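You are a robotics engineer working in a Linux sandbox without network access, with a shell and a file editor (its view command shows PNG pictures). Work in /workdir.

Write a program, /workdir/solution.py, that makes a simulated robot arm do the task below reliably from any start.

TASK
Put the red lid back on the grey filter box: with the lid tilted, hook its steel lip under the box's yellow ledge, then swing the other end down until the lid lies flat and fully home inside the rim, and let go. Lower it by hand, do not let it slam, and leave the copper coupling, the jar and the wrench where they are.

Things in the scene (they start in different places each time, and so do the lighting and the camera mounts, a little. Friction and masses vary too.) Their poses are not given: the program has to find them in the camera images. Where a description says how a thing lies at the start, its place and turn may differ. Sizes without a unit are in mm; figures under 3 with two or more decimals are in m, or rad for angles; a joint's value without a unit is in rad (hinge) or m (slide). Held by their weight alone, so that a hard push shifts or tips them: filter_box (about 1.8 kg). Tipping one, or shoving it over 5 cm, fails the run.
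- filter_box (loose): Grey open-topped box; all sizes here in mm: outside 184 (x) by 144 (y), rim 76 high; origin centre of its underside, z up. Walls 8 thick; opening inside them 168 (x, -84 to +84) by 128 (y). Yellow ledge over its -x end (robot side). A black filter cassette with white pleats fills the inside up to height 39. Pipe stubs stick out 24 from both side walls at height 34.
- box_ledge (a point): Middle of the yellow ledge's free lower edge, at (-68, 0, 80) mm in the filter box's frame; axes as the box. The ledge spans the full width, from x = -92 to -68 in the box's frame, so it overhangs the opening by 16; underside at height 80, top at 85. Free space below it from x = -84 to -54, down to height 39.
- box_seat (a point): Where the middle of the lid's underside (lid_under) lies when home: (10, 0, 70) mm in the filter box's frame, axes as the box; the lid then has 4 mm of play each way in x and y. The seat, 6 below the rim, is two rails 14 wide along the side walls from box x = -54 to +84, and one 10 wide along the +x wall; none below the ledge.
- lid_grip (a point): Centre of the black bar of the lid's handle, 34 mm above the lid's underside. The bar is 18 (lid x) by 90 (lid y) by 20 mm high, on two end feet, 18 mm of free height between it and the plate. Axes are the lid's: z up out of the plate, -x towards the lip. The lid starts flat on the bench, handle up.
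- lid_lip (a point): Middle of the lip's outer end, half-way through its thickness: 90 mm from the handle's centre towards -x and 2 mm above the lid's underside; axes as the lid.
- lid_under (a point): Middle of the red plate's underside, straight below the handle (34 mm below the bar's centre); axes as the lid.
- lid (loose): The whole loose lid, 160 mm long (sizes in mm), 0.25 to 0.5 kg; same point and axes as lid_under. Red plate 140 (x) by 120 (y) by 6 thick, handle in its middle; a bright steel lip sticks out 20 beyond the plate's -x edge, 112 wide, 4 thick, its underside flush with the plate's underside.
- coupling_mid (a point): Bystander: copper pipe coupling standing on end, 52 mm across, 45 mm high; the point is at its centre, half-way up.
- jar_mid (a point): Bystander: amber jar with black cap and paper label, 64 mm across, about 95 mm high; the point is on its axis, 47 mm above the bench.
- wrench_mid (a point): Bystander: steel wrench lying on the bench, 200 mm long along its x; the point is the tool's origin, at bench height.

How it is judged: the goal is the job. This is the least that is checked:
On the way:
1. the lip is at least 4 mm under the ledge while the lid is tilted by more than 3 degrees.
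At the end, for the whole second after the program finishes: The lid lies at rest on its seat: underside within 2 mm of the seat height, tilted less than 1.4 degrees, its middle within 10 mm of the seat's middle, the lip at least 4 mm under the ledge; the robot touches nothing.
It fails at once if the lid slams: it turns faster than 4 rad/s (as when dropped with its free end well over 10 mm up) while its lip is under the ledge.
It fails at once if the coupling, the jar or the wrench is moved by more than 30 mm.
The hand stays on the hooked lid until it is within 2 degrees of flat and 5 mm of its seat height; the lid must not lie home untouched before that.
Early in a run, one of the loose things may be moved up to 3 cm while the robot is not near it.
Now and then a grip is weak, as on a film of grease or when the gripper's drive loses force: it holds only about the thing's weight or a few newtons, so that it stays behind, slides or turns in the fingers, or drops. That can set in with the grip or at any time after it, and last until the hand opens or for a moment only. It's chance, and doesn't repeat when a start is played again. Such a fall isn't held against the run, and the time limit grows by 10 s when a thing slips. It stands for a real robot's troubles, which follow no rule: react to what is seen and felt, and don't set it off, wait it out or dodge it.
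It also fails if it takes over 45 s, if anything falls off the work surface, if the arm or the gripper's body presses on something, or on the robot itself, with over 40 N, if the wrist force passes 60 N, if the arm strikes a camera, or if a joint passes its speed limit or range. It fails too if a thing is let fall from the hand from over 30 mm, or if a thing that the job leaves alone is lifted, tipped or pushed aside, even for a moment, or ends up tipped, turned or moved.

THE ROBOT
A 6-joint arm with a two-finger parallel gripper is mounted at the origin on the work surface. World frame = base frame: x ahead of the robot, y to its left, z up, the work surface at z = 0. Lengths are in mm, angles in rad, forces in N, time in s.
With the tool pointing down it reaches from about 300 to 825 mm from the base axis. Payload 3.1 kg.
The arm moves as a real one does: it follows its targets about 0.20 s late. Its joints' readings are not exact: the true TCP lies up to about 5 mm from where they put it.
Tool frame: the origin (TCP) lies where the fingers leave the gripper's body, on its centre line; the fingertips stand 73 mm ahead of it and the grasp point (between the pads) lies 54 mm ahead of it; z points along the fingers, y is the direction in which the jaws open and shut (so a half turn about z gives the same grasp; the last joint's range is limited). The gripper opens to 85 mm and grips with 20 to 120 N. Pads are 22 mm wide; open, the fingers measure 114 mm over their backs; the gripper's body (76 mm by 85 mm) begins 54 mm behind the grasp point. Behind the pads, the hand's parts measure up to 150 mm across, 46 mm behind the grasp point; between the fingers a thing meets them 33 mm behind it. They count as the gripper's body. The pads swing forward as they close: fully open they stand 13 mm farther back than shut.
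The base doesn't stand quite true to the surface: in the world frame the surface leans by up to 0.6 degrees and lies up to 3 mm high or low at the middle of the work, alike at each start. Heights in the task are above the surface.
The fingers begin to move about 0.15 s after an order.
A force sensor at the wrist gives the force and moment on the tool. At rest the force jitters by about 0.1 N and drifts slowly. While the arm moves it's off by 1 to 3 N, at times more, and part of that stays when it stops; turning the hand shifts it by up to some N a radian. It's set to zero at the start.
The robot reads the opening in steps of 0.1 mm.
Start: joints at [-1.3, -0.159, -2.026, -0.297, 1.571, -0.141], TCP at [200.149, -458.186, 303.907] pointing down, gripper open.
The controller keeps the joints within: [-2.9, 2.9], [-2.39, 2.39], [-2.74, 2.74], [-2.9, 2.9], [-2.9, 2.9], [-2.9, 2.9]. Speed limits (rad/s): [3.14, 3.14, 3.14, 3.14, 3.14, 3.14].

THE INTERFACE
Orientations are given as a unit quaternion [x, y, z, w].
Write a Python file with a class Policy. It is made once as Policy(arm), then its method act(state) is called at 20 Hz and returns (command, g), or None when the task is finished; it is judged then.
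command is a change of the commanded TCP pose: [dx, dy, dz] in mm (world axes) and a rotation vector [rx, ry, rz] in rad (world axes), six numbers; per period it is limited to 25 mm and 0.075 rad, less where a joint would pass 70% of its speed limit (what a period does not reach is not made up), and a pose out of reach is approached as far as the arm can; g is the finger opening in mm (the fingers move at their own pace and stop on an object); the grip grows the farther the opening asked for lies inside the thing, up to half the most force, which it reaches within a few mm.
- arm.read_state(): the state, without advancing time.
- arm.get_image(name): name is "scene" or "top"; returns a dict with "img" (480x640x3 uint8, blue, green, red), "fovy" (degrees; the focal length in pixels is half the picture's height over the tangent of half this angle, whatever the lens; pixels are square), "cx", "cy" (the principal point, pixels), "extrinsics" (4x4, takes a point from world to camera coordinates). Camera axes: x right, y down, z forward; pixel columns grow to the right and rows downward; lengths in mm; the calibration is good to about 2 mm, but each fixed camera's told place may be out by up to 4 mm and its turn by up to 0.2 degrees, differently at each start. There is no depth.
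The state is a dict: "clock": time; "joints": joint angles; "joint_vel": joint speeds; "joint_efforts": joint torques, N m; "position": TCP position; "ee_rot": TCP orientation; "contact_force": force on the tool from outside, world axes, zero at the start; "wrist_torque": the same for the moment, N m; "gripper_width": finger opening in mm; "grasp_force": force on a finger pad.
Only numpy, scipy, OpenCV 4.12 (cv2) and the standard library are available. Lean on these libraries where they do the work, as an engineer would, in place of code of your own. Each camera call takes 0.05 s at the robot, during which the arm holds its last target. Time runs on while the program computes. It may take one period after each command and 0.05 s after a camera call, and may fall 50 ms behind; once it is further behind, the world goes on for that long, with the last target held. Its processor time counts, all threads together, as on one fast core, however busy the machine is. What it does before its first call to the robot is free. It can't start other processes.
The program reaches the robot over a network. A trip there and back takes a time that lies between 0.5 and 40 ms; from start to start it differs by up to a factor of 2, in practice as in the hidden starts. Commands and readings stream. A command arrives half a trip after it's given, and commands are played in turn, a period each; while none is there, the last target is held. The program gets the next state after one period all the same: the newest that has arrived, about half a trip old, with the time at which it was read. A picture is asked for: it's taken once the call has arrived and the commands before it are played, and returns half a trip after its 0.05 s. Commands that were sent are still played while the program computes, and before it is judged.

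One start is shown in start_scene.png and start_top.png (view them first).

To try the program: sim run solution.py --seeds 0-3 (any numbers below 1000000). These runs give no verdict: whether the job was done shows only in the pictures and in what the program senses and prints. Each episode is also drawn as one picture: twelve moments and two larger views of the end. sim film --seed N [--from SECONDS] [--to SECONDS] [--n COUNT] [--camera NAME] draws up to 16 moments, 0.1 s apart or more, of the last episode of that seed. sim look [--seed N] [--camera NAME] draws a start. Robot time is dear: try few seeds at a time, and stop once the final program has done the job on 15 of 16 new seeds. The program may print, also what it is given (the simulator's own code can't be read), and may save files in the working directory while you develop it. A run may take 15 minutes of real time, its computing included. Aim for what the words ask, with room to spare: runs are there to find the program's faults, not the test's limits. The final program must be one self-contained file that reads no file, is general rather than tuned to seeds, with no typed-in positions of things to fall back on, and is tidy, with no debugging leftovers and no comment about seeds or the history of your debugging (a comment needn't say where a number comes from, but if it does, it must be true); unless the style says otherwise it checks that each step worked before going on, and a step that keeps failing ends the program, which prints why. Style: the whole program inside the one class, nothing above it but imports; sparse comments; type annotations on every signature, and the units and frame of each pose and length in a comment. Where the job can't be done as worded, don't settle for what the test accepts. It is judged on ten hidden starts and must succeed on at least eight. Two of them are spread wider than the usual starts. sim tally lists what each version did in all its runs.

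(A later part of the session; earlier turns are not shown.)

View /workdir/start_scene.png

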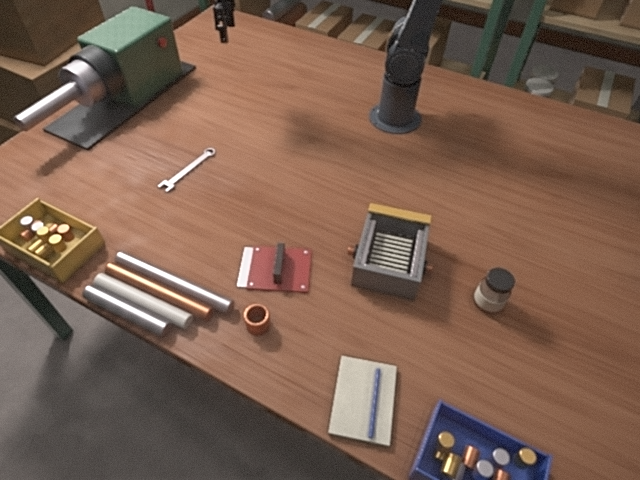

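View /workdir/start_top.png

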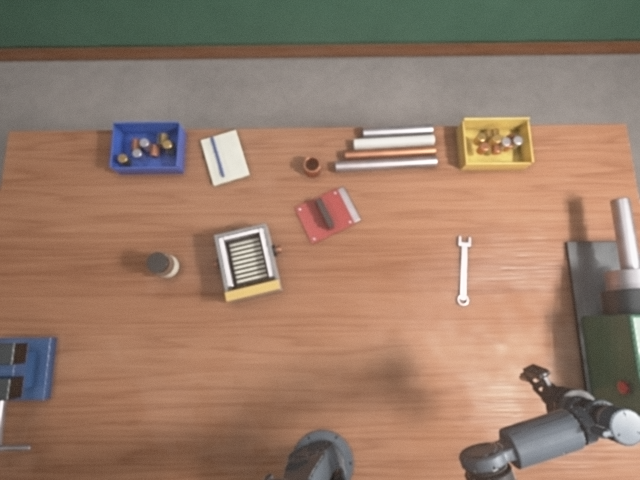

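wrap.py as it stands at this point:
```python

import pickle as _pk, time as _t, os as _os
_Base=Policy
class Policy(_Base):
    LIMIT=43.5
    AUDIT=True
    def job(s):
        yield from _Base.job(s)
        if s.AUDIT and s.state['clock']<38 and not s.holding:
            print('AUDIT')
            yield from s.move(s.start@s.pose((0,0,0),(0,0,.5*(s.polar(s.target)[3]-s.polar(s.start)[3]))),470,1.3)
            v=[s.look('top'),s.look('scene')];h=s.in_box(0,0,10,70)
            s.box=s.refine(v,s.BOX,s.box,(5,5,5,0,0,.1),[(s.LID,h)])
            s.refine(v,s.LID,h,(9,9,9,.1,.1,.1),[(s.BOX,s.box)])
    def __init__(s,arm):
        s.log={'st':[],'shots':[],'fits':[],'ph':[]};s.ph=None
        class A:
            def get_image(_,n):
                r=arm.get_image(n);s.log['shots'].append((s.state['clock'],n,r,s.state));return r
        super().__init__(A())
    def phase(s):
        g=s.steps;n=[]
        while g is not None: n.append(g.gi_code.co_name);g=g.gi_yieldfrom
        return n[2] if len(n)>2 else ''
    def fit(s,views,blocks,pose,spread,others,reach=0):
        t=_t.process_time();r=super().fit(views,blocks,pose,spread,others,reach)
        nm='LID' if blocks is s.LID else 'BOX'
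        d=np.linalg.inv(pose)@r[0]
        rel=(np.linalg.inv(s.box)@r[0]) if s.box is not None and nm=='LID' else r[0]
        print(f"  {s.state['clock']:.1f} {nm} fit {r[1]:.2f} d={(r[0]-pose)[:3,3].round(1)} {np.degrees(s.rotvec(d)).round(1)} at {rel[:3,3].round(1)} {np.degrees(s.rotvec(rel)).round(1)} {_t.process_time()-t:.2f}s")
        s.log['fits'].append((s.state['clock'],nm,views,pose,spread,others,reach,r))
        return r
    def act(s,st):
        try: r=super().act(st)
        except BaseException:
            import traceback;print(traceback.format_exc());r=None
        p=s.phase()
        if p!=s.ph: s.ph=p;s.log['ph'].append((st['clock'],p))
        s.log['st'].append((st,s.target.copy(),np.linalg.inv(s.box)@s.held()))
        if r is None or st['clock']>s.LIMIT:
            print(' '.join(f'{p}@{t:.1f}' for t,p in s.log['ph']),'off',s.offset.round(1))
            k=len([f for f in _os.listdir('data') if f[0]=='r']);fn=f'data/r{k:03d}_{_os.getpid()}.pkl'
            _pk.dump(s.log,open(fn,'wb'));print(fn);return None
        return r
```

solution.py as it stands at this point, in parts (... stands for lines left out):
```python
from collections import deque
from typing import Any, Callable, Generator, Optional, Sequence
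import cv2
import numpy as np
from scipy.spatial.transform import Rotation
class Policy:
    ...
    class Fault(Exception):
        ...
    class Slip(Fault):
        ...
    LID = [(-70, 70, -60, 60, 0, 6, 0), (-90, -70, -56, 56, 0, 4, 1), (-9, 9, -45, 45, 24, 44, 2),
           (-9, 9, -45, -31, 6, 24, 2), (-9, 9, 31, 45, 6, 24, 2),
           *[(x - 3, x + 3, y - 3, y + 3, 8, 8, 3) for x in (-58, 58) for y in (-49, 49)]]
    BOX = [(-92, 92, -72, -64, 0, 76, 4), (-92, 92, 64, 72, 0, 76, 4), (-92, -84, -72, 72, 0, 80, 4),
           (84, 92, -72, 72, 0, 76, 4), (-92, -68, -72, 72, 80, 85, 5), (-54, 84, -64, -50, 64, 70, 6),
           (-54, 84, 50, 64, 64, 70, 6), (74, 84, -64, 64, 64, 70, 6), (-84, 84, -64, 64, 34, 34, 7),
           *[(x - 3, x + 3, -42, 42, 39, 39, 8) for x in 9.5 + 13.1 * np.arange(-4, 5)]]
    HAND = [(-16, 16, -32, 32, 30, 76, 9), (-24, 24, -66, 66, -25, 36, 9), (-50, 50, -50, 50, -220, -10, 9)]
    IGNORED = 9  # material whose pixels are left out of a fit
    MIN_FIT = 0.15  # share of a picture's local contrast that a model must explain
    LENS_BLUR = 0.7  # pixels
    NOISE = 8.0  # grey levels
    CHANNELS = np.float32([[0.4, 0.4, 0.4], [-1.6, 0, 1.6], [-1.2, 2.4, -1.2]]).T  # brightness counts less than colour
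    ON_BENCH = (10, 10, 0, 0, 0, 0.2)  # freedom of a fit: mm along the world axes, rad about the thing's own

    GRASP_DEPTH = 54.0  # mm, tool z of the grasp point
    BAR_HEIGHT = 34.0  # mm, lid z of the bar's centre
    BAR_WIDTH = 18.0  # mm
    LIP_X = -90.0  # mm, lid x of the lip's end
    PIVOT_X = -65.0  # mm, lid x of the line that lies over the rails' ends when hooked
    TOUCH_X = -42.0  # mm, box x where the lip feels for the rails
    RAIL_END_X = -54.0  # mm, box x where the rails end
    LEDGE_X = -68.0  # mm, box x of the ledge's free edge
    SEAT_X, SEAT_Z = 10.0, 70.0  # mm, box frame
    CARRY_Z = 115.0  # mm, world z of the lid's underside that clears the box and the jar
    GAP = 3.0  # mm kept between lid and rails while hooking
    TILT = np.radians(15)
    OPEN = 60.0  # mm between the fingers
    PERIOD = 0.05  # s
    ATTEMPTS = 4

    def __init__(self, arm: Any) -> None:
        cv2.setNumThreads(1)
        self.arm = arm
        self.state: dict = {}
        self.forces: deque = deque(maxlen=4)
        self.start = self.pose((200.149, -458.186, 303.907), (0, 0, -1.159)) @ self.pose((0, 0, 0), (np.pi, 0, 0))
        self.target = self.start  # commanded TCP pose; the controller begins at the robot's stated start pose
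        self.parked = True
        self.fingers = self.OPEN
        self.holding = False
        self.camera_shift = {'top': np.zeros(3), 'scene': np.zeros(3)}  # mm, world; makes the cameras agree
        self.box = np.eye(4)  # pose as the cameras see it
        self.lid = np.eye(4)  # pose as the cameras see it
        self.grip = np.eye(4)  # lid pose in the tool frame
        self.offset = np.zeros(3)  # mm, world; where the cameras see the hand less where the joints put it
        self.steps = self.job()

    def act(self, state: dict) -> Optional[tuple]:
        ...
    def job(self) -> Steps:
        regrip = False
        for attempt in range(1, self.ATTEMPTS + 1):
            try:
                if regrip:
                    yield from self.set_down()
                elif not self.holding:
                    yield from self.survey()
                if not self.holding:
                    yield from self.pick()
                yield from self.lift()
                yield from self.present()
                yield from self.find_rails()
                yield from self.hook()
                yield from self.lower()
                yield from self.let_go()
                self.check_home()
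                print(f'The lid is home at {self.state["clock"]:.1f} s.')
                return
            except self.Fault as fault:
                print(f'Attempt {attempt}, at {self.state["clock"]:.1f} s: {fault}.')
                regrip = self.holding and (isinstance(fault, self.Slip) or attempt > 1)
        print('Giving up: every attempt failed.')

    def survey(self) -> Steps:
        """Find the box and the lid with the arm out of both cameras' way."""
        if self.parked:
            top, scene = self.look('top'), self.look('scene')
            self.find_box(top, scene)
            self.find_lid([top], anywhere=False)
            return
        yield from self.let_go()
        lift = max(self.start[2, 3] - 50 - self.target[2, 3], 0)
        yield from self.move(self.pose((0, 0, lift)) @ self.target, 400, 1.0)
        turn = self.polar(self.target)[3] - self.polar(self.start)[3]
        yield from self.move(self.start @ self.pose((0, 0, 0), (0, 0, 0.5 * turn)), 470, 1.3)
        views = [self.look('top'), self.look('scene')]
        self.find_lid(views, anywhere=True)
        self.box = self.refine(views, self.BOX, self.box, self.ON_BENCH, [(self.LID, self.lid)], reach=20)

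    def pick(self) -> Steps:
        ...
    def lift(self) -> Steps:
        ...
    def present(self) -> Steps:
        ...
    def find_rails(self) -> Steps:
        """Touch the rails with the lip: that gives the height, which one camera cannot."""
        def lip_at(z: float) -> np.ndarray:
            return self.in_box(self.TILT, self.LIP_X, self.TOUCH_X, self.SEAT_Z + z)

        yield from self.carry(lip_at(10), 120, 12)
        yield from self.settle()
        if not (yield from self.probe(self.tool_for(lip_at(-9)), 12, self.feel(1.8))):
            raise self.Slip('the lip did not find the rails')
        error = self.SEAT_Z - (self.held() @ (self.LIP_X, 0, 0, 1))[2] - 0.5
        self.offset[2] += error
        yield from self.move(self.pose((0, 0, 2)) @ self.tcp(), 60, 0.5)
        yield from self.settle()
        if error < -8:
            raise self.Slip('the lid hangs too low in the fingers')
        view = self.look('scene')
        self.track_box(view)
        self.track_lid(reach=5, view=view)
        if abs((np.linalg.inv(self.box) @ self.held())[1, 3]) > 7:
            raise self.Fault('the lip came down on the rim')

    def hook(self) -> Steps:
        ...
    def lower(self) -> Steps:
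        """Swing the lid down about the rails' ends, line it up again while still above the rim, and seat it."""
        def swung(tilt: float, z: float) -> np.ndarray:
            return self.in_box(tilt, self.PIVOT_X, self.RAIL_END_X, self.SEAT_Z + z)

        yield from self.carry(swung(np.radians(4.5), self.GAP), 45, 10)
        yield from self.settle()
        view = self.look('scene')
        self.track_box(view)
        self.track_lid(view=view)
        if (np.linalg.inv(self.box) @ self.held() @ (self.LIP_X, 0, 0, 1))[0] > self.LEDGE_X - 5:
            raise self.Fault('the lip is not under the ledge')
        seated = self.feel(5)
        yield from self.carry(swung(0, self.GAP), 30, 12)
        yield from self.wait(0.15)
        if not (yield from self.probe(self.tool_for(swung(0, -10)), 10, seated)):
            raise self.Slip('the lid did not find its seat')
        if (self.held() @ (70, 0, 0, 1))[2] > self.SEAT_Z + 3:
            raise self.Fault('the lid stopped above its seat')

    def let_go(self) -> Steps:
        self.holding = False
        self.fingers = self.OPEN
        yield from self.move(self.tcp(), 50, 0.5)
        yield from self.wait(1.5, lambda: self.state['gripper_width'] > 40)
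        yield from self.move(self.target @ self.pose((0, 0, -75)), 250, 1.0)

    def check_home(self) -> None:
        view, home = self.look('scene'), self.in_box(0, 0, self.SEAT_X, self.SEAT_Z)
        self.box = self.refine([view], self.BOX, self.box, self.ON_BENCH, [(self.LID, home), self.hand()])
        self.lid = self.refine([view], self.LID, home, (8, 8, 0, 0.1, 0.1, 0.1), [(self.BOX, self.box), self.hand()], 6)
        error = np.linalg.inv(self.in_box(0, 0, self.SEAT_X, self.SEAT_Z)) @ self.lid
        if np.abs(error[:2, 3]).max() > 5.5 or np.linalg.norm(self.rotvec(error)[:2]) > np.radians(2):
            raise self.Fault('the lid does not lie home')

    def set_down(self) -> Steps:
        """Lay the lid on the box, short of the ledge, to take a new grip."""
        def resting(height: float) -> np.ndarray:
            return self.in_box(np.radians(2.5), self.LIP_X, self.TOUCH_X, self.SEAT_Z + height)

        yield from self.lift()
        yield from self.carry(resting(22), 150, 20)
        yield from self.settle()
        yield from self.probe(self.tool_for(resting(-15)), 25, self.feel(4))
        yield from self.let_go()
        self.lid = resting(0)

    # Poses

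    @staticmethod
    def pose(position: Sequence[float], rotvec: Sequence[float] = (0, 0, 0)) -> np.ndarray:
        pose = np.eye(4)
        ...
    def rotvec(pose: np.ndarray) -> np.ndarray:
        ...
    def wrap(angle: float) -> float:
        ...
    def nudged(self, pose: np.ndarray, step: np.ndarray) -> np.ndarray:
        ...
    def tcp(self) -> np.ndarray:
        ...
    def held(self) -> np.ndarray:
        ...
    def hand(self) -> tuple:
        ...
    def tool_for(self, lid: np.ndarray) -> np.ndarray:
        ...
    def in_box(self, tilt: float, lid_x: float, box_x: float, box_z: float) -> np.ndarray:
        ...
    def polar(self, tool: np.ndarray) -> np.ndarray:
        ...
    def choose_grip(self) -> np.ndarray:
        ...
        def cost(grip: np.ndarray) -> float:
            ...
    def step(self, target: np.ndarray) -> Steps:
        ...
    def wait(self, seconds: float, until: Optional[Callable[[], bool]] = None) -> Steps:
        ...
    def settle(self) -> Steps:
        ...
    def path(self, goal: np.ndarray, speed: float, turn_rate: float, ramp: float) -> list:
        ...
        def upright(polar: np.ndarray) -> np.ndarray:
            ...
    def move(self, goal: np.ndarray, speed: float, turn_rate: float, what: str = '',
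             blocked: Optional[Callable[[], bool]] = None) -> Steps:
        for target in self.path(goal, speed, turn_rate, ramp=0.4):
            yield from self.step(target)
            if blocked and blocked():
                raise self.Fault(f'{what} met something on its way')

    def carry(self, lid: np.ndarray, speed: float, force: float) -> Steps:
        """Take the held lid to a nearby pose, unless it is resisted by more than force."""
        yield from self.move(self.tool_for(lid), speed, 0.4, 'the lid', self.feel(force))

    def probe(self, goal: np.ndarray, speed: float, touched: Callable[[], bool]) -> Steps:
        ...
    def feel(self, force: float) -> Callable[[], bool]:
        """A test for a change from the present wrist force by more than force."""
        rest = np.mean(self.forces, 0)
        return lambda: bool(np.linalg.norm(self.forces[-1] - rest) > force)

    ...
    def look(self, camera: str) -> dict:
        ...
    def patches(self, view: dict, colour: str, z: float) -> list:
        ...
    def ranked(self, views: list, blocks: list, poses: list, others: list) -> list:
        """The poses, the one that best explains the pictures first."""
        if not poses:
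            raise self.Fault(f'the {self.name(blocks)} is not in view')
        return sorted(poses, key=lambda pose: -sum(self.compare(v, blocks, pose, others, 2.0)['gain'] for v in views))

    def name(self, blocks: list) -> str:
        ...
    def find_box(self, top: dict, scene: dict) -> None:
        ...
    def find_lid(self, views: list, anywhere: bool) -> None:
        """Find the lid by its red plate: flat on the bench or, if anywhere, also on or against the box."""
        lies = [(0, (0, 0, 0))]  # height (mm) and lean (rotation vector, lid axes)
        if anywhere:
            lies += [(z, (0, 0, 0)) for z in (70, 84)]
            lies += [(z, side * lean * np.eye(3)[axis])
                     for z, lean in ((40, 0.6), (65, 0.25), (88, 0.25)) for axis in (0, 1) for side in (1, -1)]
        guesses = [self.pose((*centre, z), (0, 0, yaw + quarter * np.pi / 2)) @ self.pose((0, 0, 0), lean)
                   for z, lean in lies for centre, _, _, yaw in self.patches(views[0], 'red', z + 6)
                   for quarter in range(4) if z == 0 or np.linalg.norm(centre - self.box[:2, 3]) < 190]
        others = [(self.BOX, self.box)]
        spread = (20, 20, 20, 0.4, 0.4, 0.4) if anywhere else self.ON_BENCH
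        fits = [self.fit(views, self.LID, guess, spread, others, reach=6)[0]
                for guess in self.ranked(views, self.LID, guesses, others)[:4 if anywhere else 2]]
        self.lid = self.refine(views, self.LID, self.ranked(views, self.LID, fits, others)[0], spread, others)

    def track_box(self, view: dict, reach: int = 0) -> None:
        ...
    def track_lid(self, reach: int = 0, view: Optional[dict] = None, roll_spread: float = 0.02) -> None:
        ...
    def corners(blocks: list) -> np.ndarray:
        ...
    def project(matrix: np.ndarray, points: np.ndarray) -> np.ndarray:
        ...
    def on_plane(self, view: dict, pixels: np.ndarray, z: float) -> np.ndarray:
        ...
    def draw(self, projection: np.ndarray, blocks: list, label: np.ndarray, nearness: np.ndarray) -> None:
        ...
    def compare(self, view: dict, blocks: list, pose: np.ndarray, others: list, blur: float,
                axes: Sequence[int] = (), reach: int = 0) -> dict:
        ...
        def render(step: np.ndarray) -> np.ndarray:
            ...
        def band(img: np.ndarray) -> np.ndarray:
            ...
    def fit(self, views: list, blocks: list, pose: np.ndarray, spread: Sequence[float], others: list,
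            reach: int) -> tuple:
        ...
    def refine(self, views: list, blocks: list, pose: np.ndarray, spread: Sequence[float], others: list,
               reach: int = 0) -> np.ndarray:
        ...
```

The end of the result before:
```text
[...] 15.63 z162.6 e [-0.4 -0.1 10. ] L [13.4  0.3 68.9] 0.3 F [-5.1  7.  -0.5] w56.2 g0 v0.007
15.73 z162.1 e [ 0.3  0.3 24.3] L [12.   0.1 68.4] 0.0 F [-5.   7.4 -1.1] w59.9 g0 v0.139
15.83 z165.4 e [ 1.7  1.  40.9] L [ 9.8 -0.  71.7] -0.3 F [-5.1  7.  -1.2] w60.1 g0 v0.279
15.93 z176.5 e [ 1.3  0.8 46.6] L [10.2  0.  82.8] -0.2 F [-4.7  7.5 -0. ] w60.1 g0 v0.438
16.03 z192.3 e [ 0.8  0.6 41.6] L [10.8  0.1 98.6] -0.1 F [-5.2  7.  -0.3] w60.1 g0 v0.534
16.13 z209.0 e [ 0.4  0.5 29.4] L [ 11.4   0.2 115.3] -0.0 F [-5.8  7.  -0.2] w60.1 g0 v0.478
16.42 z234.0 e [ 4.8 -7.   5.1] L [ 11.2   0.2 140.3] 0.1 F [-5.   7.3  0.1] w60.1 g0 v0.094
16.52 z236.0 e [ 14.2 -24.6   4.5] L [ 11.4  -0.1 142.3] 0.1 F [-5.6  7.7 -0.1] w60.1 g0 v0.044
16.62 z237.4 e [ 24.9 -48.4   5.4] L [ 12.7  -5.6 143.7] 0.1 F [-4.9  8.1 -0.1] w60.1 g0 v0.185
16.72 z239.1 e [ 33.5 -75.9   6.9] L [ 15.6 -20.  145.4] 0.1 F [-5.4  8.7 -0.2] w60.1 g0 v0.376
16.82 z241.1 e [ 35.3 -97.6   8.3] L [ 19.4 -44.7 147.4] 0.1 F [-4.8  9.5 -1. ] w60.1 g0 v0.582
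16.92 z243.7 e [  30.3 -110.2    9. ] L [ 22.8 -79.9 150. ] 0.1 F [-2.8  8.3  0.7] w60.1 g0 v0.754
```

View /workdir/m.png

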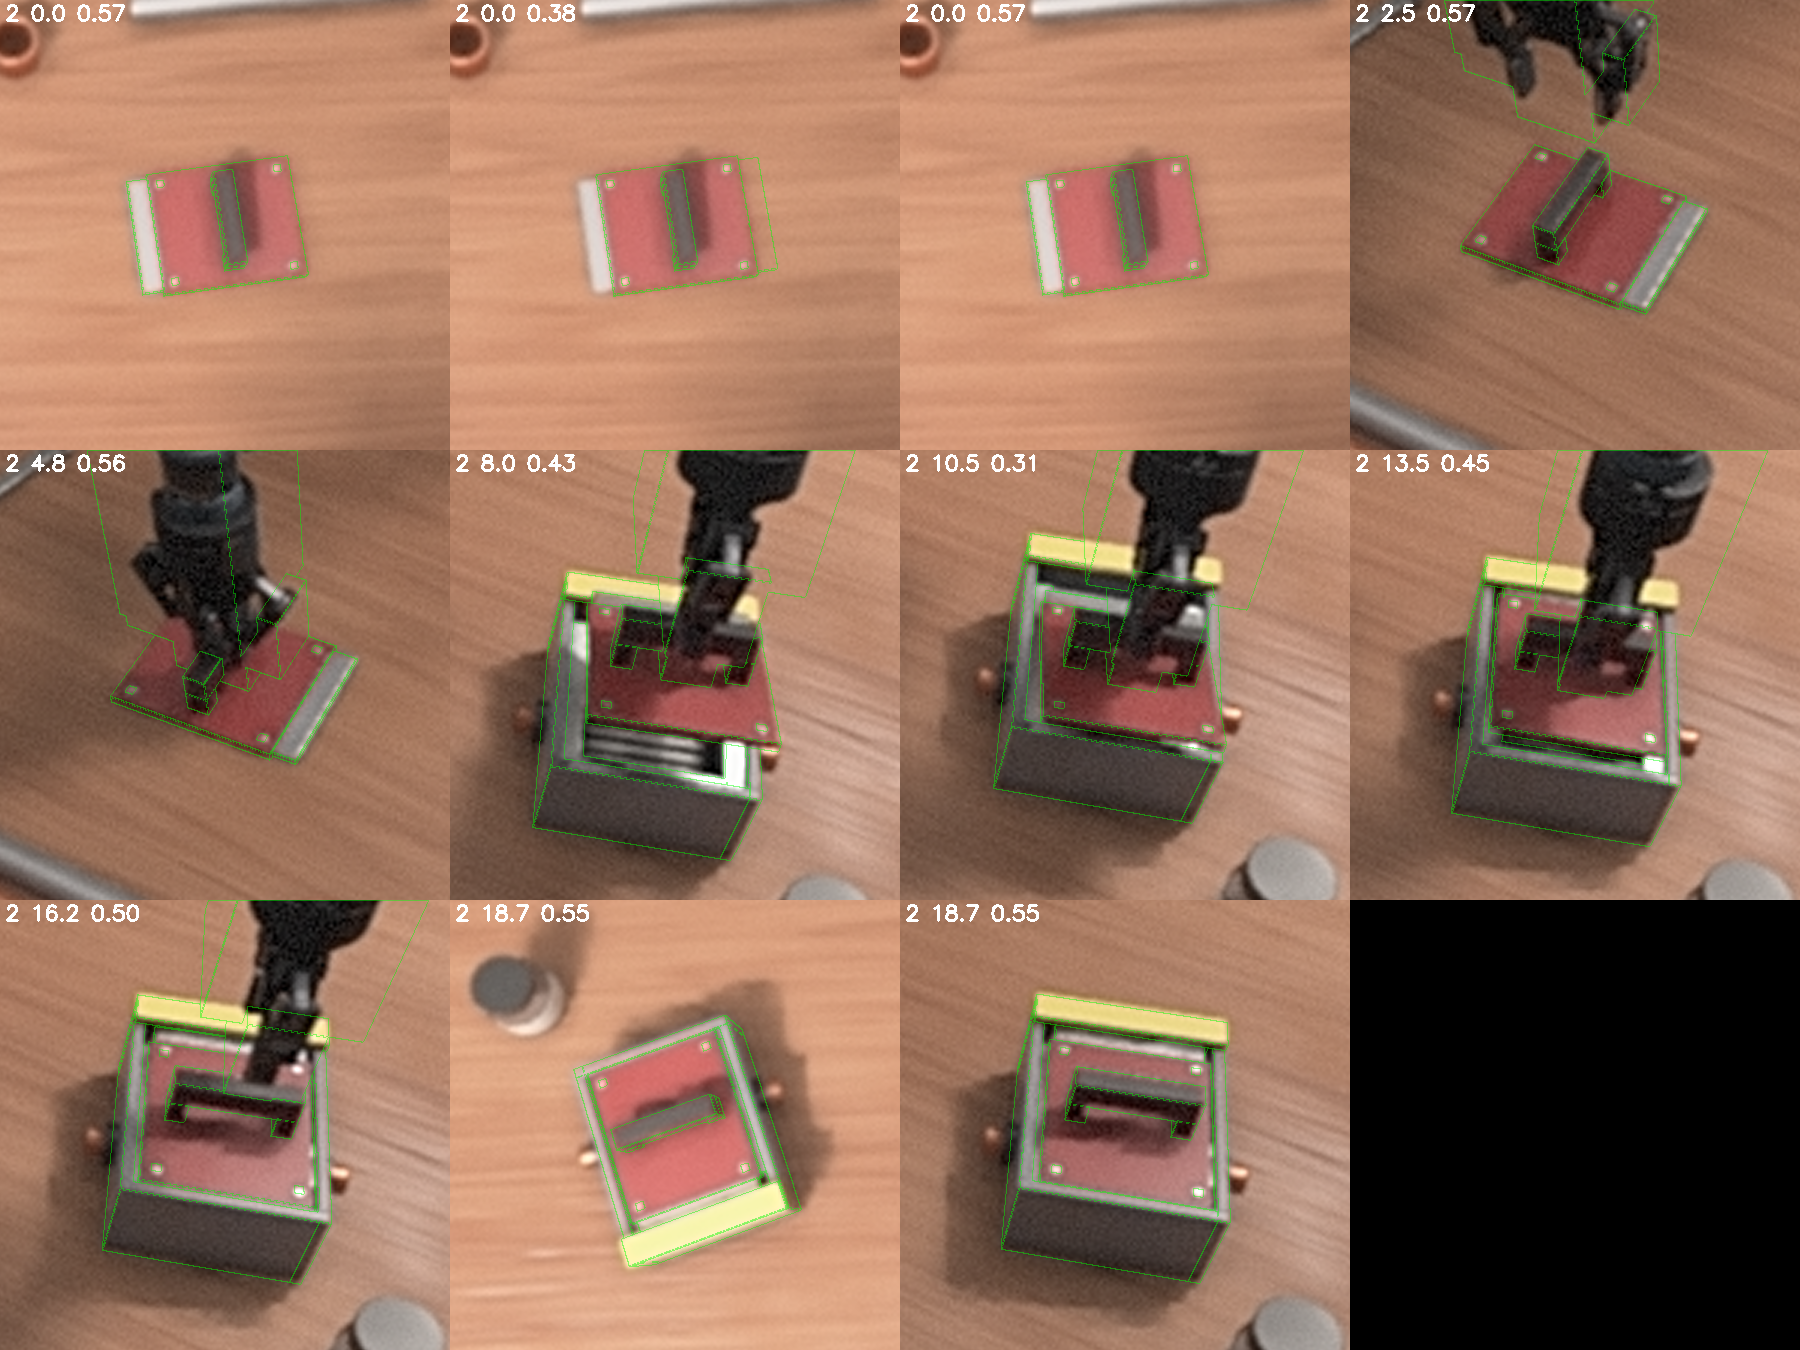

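```bash
cd /workdir; python3 - <<'E'
s=open('solution.py').read()
def rep(a,b):
    global s
    assert s.count(a)==1,(s.count(a),a); s=s.replace(a,b)
def between(a,b,new):
    global s
    i=s.index(a);j=s.index(b);s=s[:i]+new+s[j:]
rep("""                yield from self.let_go()
                self.check_home()""","""                yield from self.stand_clear()
                self.check_home()""")
between("    def survey(","    def pick(",'''    def survey(self) -> Steps:
        yield from self.stand_clear()
        top, scene = self.look('top'), self.look('scene')
        if self.box is None:
            self.find_box(top, scene)
            self.find_lid([top], anywhere=False)
        else:
            self.find_lid([top, scene], anywhere=True)
            self.box = self.refine([top, scene], self.BOX, self.box, self.ON_BENCH, [(self.LID, self.lid)], reach=20)

''')
rep("self.box = np.eye(4)  #","self.box: Optional[np.ndarray] = None  #")
between("    def let_go(","    def set_down(",'''    def let_go(self) -> Steps:
        self.holding = False
        self.fingers = self.OPEN
        yield from self.wait(1.5, lambda: self.state['gripper_width'] > 40)
        if self.state['gripper_width'] <= 40:
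            raise self.Fault('the fingers did not open')
        yield from self.move(self.target @ self.pose((0, 0, -75)), 250, 1.0)

    def stand_clear(self) -> Steps:
        """Let go and take the arm out of both cameras' way."""
        if not self.parked:
            yield from self.let_go()
            yield from self.move(self.pose((0, 0, max(220 - self.target[2, 3], 0))) @ self.target, 300, 1.0)
            turn = self.polar(self.target)[3] - self.polar(self.start)[3]
            yield from self.move(self.start @ self.pose((0, 0, 0), (0, 0, 0.5 * turn)), 470, 1.3)
            self.parked = True

    def check_home(self) -> None:
        views, home = [self.look('top'), self.look('scene')], self.in_box(0, 0, self.SEAT_X, self.SEAT_Z)
        self.box = self.refine(views, self.BOX, self.box, (5, 5, 5, 0, 0, 0.1), [(self.LID, home)])
        self.lid = self.refine(views, self.LID, home, (8, 8, 8, 0.1, 0.1, 0.1), [(self.BOX, self.box)])
        error = np.linalg.inv(self.in_box(0, 0, self.SEAT_X, self.SEAT_Z)) @ self.lid
        highest = max((error @ (x, y, 0, 1))[2] for x in (-70, 70) for y in (-60, 60))
        if np.abs(error[:3, 3]).max() > 6.5 or highest > 4:
            raise self.Fault('the lid does not lie home')

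''')
rep("""            if blocked and blocked():
""","""            if blocked and blocked():
                yield from self.move(self.tcp(), 200, 1.0)
""")
rep("""        if not (yield from self.probe(self.tool_for(swung(0, -10)), 10, seated)):
            raise self.Slip('the lid did not find its seat')
""","""        if not (yield from self.probe(self.tool_for(swung(0, -10)), 10, seated)):
            raise self.Slip('the lid did not find its seat')
        yield from self.move(self.tcp(), 100, 0.5)
""")
rep("""self.feel(4))
        yield from self.let_go()""","""self.feel(4))
        yield from self.move(self.tcp(), 100, 0.5)
        yield from self.let_go()""")
rep("seated = self.feel(5)","seated = self.feel(4)")
rep('''"""A test for a change from the present wrist force by more than force."""''','''"""A test for a change from the present wrist force by more than force, in two readings running."""''')
rep("bool(np.linalg.norm(self.forces[-1] - rest) > force)","all(np.linalg.norm(self.forces[i] - rest) > force for i in (-2, -1))")
rep("self.feel(1.8)","self.feel(1.6)")
rep("[2] - 0.5\n","[2] - 0.7\n")
rep("PIVOT_X = -65.0","PIVOT_X = -66.0")
rep("return self.in_box(tilt, self.PIVOT_X, self.RAIL_END_X, self.SEAT_Z + z)","return self.in_box(tilt, self.PIVOT_X + 2.5, self.RAIL_END_X, self.SEAT_Z + z)")
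rep("speed, 0.4, 'the lid'","speed, 0.25, 'the lid'")
rep("""            self.holding = False
            raise self.Fault('the lid slipped""","""            self.holding, self.lid = False, self.held()
            raise self.Fault('the lid slipped""")
rep("""                   for quarter in range(4) if z == 0 or np.linalg.norm(centre - self.box[:2, 3]) < 190]
""","""                   for quarter in range(4) if z == 0 or np.linalg.norm(centre - self.box[:2, 3]) < 190]
        # On the box the lip may be hidden, but a lid that fell there has not turned end for end.
        guesses = [guess for guess in guesses if guess[2, 3] == 0 or guess[:3, 0] @ self.lid[:3, 0] > -0.4]
""")
rep("""        if not poses:
            raise self.Fault(f'the {self.name(blocks)} is not in view')""","""        if not poses:
            raise self.Fault(f'the {self.name(blocks)} is not in view')""")
open('solution.py','w').write(s)
w=open('wrap.py').read()
i=w.index("    AUDIT=True");j=w.index("    def __init__")
w=w[:i]+w[j:]
w=w.replace("return n[2] if len(n)>2 else ''","return n[1] if len(n)>1 else ''").replace("np.linalg.inv(s.box)@s.held()))","np.linalg.inv(s.box)@s.held() if s.box is not None else np.eye(4)))")
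w=w.replace("""        print(f"  {s.state""","""        if s.state['clock']>0 or nm=='BOX' or not reach: print(f"  {s.state""").replace("_Base=Policy","np.set_printoptions(suppress=True)\n_Base=Policy")
w=w.replace("        if r is None or st['clock']>s.LIMIT:","""        if s.holding and st['grasp_force']<30 and not getattr(s,'wk',0): s.wk=1;print('WEAK',st['clock'],st['grasp_force'])
        if r is None or st['clock']>s.LIMIT+10*getattr(s,'wk',0):""")
open('wrap.py','w').write(w)
E
cat solution.py wrap.py > dev.py; sim run dev.py --seeds 4; sim run dev.py --seeds 20;  sim run dev.py --seeds 26; sim run dev.py --seeds 2
```

```text
seed 4: ran (31.83 s, 2.21 s of it while the program computed)
  peaks (forces smoothed over 0.04 s; joint_speed as a share of its limit): {'wrist_N': 6.02, 'joint_speed': 0.3}
  printed:
      0.0 BOX fit 0.60 d=[-3.6 -0.3  0. ] [ 0.   0.  -0.1] at [ 555.9 -226.9    0. ] [  0.   0. -17.] 0.08s
      0.0 BOX fit 0.59 d=[-5.4 -7.8  0. ] [0.  0.  0.5] at [ 550.5 -234.7    0. ] [  0.    0.  -16.5] 0.09s
      0.0 LID fit 0.54 d=[ 0.  -0.1  0. ] [ 0.  0. -0.] at [-132.1  368.5    0. ] [  0.    0.  159.1] 0.02s
      3.0 LID fit 0.57 d=[-1.3  3.8  0. ] [0.  0.  0.4] at [-134.4  371.8    0. ] [  0.    0.  159.4] 0.06s
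      5.2 LID fit 0.67 d=[-2.3  2.6  0. ] [-0.  -0.   0.2] at [-135.9  372.3    0. ] [ -0.2   0.  159.6] 0.06s
    WEAK 7.0583 0.0
    Attempt 1, at 7.1 s: the lid slipped out of the fingers.
      10.2 LID fit 0.54 d=[-1.6  4.1 -2.7] [ 0.7 -0.4  1.7] at [-75.  296.5  -2.7] [  0.8   0.5 114.5] 0.16s
      10.2 LID fit 0.36 d=[-0.4  3.7 -1.9] [ 0.1 -0.2  2. ] at [-73.6 296.4  -1.9] [ -0.   -0.2 -65.2] 0.14s
      10.2 LID fit 0.04 d=[ 7.5 -3.8  3.5] [ 2.6 -4.  -0.4] at [-63.9 291.4   3.5] [  -4.8   -4.7 -157.5] 0.20s
      10.2 LID fit 0.05 d=[11.8 -3.2  5.2] [ 1.6 -5.9  0.7] at [-60.  293.2   5.2] [ 2.7 -5.5 23.5] 0.21s
      10.2 LID fit 0.54 d=[-0.1 -0.  -0.2] [-0.   0.   0.1] at [-75.  296.4  -3. ] [  0.8   0.5 114.6] 0.06s
      10.2 BOX fit 0.59 d=[-0.1 -0.2  0. ] [ 0.   0.  -0.2] at [ 554.2 -229.4    0. ] [  0.    0.  -16.7] 0.10s
      13.8 LID fit 0.59 d=[-0.4  0.4  0. ] [-0.   0.  -0.1] at [-76.8 296.5  -3. ] [  0.8   0.5 114.8] 0.05s
      16.1 LID fit 0.64 d=[-0.2  3.1  0. ] [-0.2 -0.   0.3] at [-76.9 297.8  -3. ] [  0.4   0.4 115. ] 0.06s
      19.5 BOX fit 0.38 d=[0.6 1.1 0. ] [ 0.  0. -0.] at [ 554.8 -228.3    0. ] [  0.    0.  -16.8] 0.13s
      19.5 LID fit 0.52 d=[-4.5 -8.7  0. ] [ 0.1 -0.1  0. ] at [ 43.  -11.9 139.6] [  0.1 -15.2   0.1] 0.08s
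      22.8 BOX fit 0.36 d=[1.8 0.6 0. ] [0.  0.  0.2] at [ 556.6 -227.7    0. ] [  0.    0.  -16.6] 0.10s
      22.8 LID fit 0.46 d=[2.1 2.1 0. ] [-0.3 -0.  -0.1] at [44.6  1.6 92.4] [ -0.3 -14.9  -0.6] 0.07s
      25.9 BOX fit 0.44 d=[-1.2 -0.2  0. ] [ 0.   0.  -0.3] at [ 555.3 -227.9    0. ] [  0.    0.  -16.9] 0.07s
      25.9 LID fit 0.56 d=[0.7 0.9 0. ] [-0.1 -0.   0.1] at [10.8  1.6 78.3] [-0.1 -4.6  0.4] 0.07s
      30.1 BOX fit 0.51 d=[-0.8 -0.7  0.2] [0. 0. 0.] at [ 554.6 -228.7    0.2] [  0.    0.  -16.9] 0.22s
      30.1 LID fit 0.61 d=[-0.  -1.2 -1.1] [ 0.9  0.4 -0.2] at [10.9 -0.2 68.7] [ 0.9  0.4 -0.2] 0.11s
    The lid is home at 30.1 s.
    pick@0.0 lift@5.2 present@6.2 survey@7.1 pick@10.2 lift@16.1 present@17.1 find_rails@19.5 hook@22.8 lower@24.4 stand_clear@27.6 @30.1 off [-1.9 -2.5  3. ]
    data/r003_9153.pkl
seed 4 drawn, picture: /workdir/pics/film_7_4.png
1 run
seed 20: ran (20.74 s, 0.8 s of it while the program computed)
  peaks (forces smoothed over 0.04 s; joint_speed as a share of its limit): {'wrist_N': 5.04, 'joint_speed': 0.29}
  printed:
      0.0 BOX fit 0.62 d=[-3.   1.2  0. ] [0.  0.  0.9] at [557.9 179.2   0. ] [0. 0. 1.] 0.07s
      0.0 BOX fit 0.62 d=[-0.4 -0.9  0. ] [ 0.  0. -0.] at [557.4 178.3   0. ] [0.  0.  0.9] 0.11s
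      0.0 LID fit 0.53 d=[-0.  -0.1  0. ] [0. 0. 0.] at [-108.2 -260.     0. ] [  -0.    -0.  -107.6] 0.02s
      2.3 LID fit 0.45 d=[0.9 0.5 0. ] [0.  0.  0.3] at [-107.3 -259.5    0. ] [  -0.    -0.  -107.3] 0.06s
      4.7 LID fit 0.47 d=[-0.9 -0.9  0. ] [-0.2  0.   0.1] at [-107.8 -260.6    0. ] [  -0.1    0.1 -107.3] 0.07s
      7.9 BOX fit 0.29 d=[-0.3 -0.3  0. ] [ 0.  0. -0.] at [557.5 178.6   0. ] [0.  0.  0.9] 0.09s
      7.9 LID fit 0.49 d=[ 1.5 -4.5  0. ] [-0.9 -0.1  0.1] at [ 46.   -4.7 138. ] [ -1.  -15.   -0.1] 0.08s
      10.9 BOX fit 0.38 d=[-0.9  0.4  0. ] [0.  0.  0.2] at [556.5 179.    0. ] [0.  0.  1.1] 0.08s
      10.9 LID fit 0.50 d=[1.9 0.3 0. ] [ 0.3  0.  -0.2] at [47.7 -0.3 92.6] [  0.3 -14.9  -0.4] 0.07s
      14.1 BOX fit 0.45 d=[ 1.7 -0.3  0. ] [ 0.   0.  -0.1] at [558.2 178.7   0. ] [0. 0. 1.] 0.10s
      14.1 LID fit 0.51 d=[-0.2 -0.3  0. ] [-0.  -0.  -0.1] at [ 7.3  0.2 78.6] [ 0.  -4.6  0. ] 0.04s
      19.1 BOX fit 0.53 d=[-0.5  0.1 -0.6] [0. 0. 0.] at [557.7 178.7  -0.6] [0. 0. 1.] 0.11s
      19.1 LID fit 0.58 d=[ 0.5 -0.1 -1.3] [-0.  -0.   0.3] at [11.  -0.2 69.3] [-0.  -0.   0.3] 0.12s
    The lid is home at 19.1 s.
    pick@0.0 lift@4.7 present@5.6 find_rails@7.9 hook@10.9 lower@12.6 stand_clear@15.8 @19.1 off [ 2.2 -5.4  0.2]
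    data/r004_10482.pkl
seed 20 drawn, picture: /workdir/pics/film_8_20.png
1 run
seed 26: ran (21.35 s, 0.84 s of it while the program computed)
  peaks (forces smoothed over 0.04 s; joint_speed as a share of its limit): {'wrist_N': 5.76, 'joint_speed': 0.57}
  printed:
      0.0 BOX fit 0.68 d=[-2.5  0.5  0. ] [0.  0.  0.4] at [ 561.4 -241.5    0. ] [0.  0.  8.3] 0.09s
      0.0 BOX fit 0.56 d=[8.4 5.8 0. ] [0.  0.  0.6] at [ 569.8 -235.7    0. ] [0. 0. 9.] 0.09s
      0.0 LID fit 0.58 d=[-0.  -0.1  0. ] [0. 0. 0.] at [ -7.9 458.1   0. ] [  -0.   -0. -118.] 0.02s
      3.0 LID fit 0.45 d=[-30.6   2.    0. ] [0.  0.  0.1] at [-37.9 464.8   0. ] [  -0.    -0.  -117.9] 0.06s
      5.4 LID fit 0.57 d=[-0.3  2.   0. ] [-0.4 -0.   0.3] at [-37.4 465.4   0. ] [  -0.4   -0.  -117.6] 0.10s
      8.8 BOX fit 0.39 d=[0.4 0.2 0. ] [0.  0.  0.1] at [ 564.3 -239.6    0. ] [0.  0.  9.1] 0.13s
      8.8 LID fit 0.56 d=[-4.3  0.4  0. ] [-0.6 -0.1 -0.5] at [ 39.7   0.7 138.3] [ -0.5 -15.   -0.7] 0.08s
      11.9 BOX fit 0.33 d=[ 0.  -0.5  0. ] [0.  0.  0.1] at [ 564.4 -240.     0. ] [0.  0.  9.1] 0.07s
      11.9 LID fit 0.52 d=[3.7 2.7 0. ] [-0.3  0.1  0.1] at [48.9  2.8 92.2] [ -0.2 -14.9  -0. ] 0.08s
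      15.2 BOX fit 0.47 d=[0.3 0.2 0. ] [ 0.   0.  -0.3] at [ 564.7 -239.8    0. ] [0.  0.  8.9] 0.06s
      15.2 LID fit 0.60 d=[-0.2 -2.1  0. ] [ 0.  -0.   0.4] at [ 8.4 -2.2 78.1] [ 0.  -4.6  0.6] 0.06s
      19.7 BOX fit 0.53 d=[-0.5  0.1 -0. ] [ 0.   0.  -0.3] at [ 564.2 -239.7   -0. ] [0.  0.  8.6] 0.10s
      19.7 LID fit 0.58 d=[ 0.2 -0.1 -0.9] [ 1.3 -0.1 -0.3] at [10.7 -0.2 69.1] [ 1.3 -0.1 -0.1] 0.10s
    The lid is home at 19.7 s.
    pick@0.0 lift@5.4 present@6.3 find_rails@8.8 hook@11.9 lower@13.7 stand_clear@16.9 @19.7 off [-0.9  3.   2.3]
    data/r005_11603.pkl
seed 26 drawn, picture: /workdir/pics/film_9_26.png
1 run
seed 2: ran (21.43 s, 0.86 s of it while the program computed)
  peaks (forces smoothed over 0.04 s; joint_speed as a share of its limit): {'wrist_N': 5.04, 'joint_speed': 0.24}
  printed:
      0.0 BOX fit 0.63 d=[-5.5 -2.7  0. ] [ 0.   0.  -0.8] at [ 420.6 -276.3    0. ] [  0.    0.  -16.4] 0.07s
      0.0 BOX fit 0.52 d=[-2.7  9.   0. ] [0. 0. 0.] at [ 417.9 -267.4    0. ] [  0.    0.  -16.4] 0.10s
      0.0 LID fit 0.51 d=[ 0. -0.  0.] [0.  0.  0.1] at [ 97.2 507.2   0. ] [ 0.   0.  52.1] 0.02s
      3.8 LID fit 0.56 d=[-2.3 -4.8  0. ] [0.  0.  0.3] at [ 96.3 501.9   0. ] [ 0.   0.  52.4] 0.06s
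      6.1 LID fit 0.57 d=[0.8 1.5 0. ] [ 0.3 -0.   0.3] at [ 97.3 502.7   0. ] [ 0.1  0.1 52.6] 0.06s
      9.4 BOX fit 0.45 d=[ 8.9 25.9  0. ] [ 0.   0.  -0.1] at [ 428.7 -247.8    0. ] [  0.    0.  -16.5] 0.10s
      9.4 LID fit 0.63 d=[6.  0.8 0. ] [ 0.4 -0.  -0.1] at [ 49.4 -25.6 138.6] [  0.3 -15.    0. ] 0.07s
      12.4 BOX fit 0.51 d=[ 0.5 -0.9  0. ] [0.  0.  0.6] at [ 429.1 -248.7    0. ] [  0.    0.  -15.8] 0.06s
      12.4 LID fit 0.59 d=[-1.   0.1  0. ] [0.2 0.  0.2] at [42.8  0.3 92.7] [  0.1 -14.9  -0.5] 0.06s
      15.4 BOX fit 0.55 d=[0.2 0.1 0. ] [ 0.  0. -0.] at [ 429.3 -248.6    0. ] [  0.    0.  -15.9] 0.05s
      15.4 LID fit 0.68 d=[ 0.8 -0.4  0. ] [ 0.1 -0.   0.2] at [ 9.9 -0.4 78.2] [ 0.1 -4.6  0.3] 0.03s
      19.6 BOX fit 0.54 d=[-0.5  1.8 -0.5] [ 0.   0.  -0.5] at [ 428.8 -246.9   -0.5] [  0.    0.  -16.4] 0.21s
      19.6 LID fit 0.61 d=[-0.3  0.5 -1.1] [ 1.8  0.4 -0.5] at [10.6 -1.  69.4] [1.8 0.4 0. ] 0.18s
    The lid is home at 19.6 s.
    pick@0.0 lift@6.1 present@7.1 find_rails@9.4 hook@12.4 lower@13.9 stand_clear@17.0 @19.6 off [ 6.5  2.  -0.8]
    data/r006_12910.pkl
seed 2 drawn, picture: /workdir/pics/film_10_2.png
1 run
```

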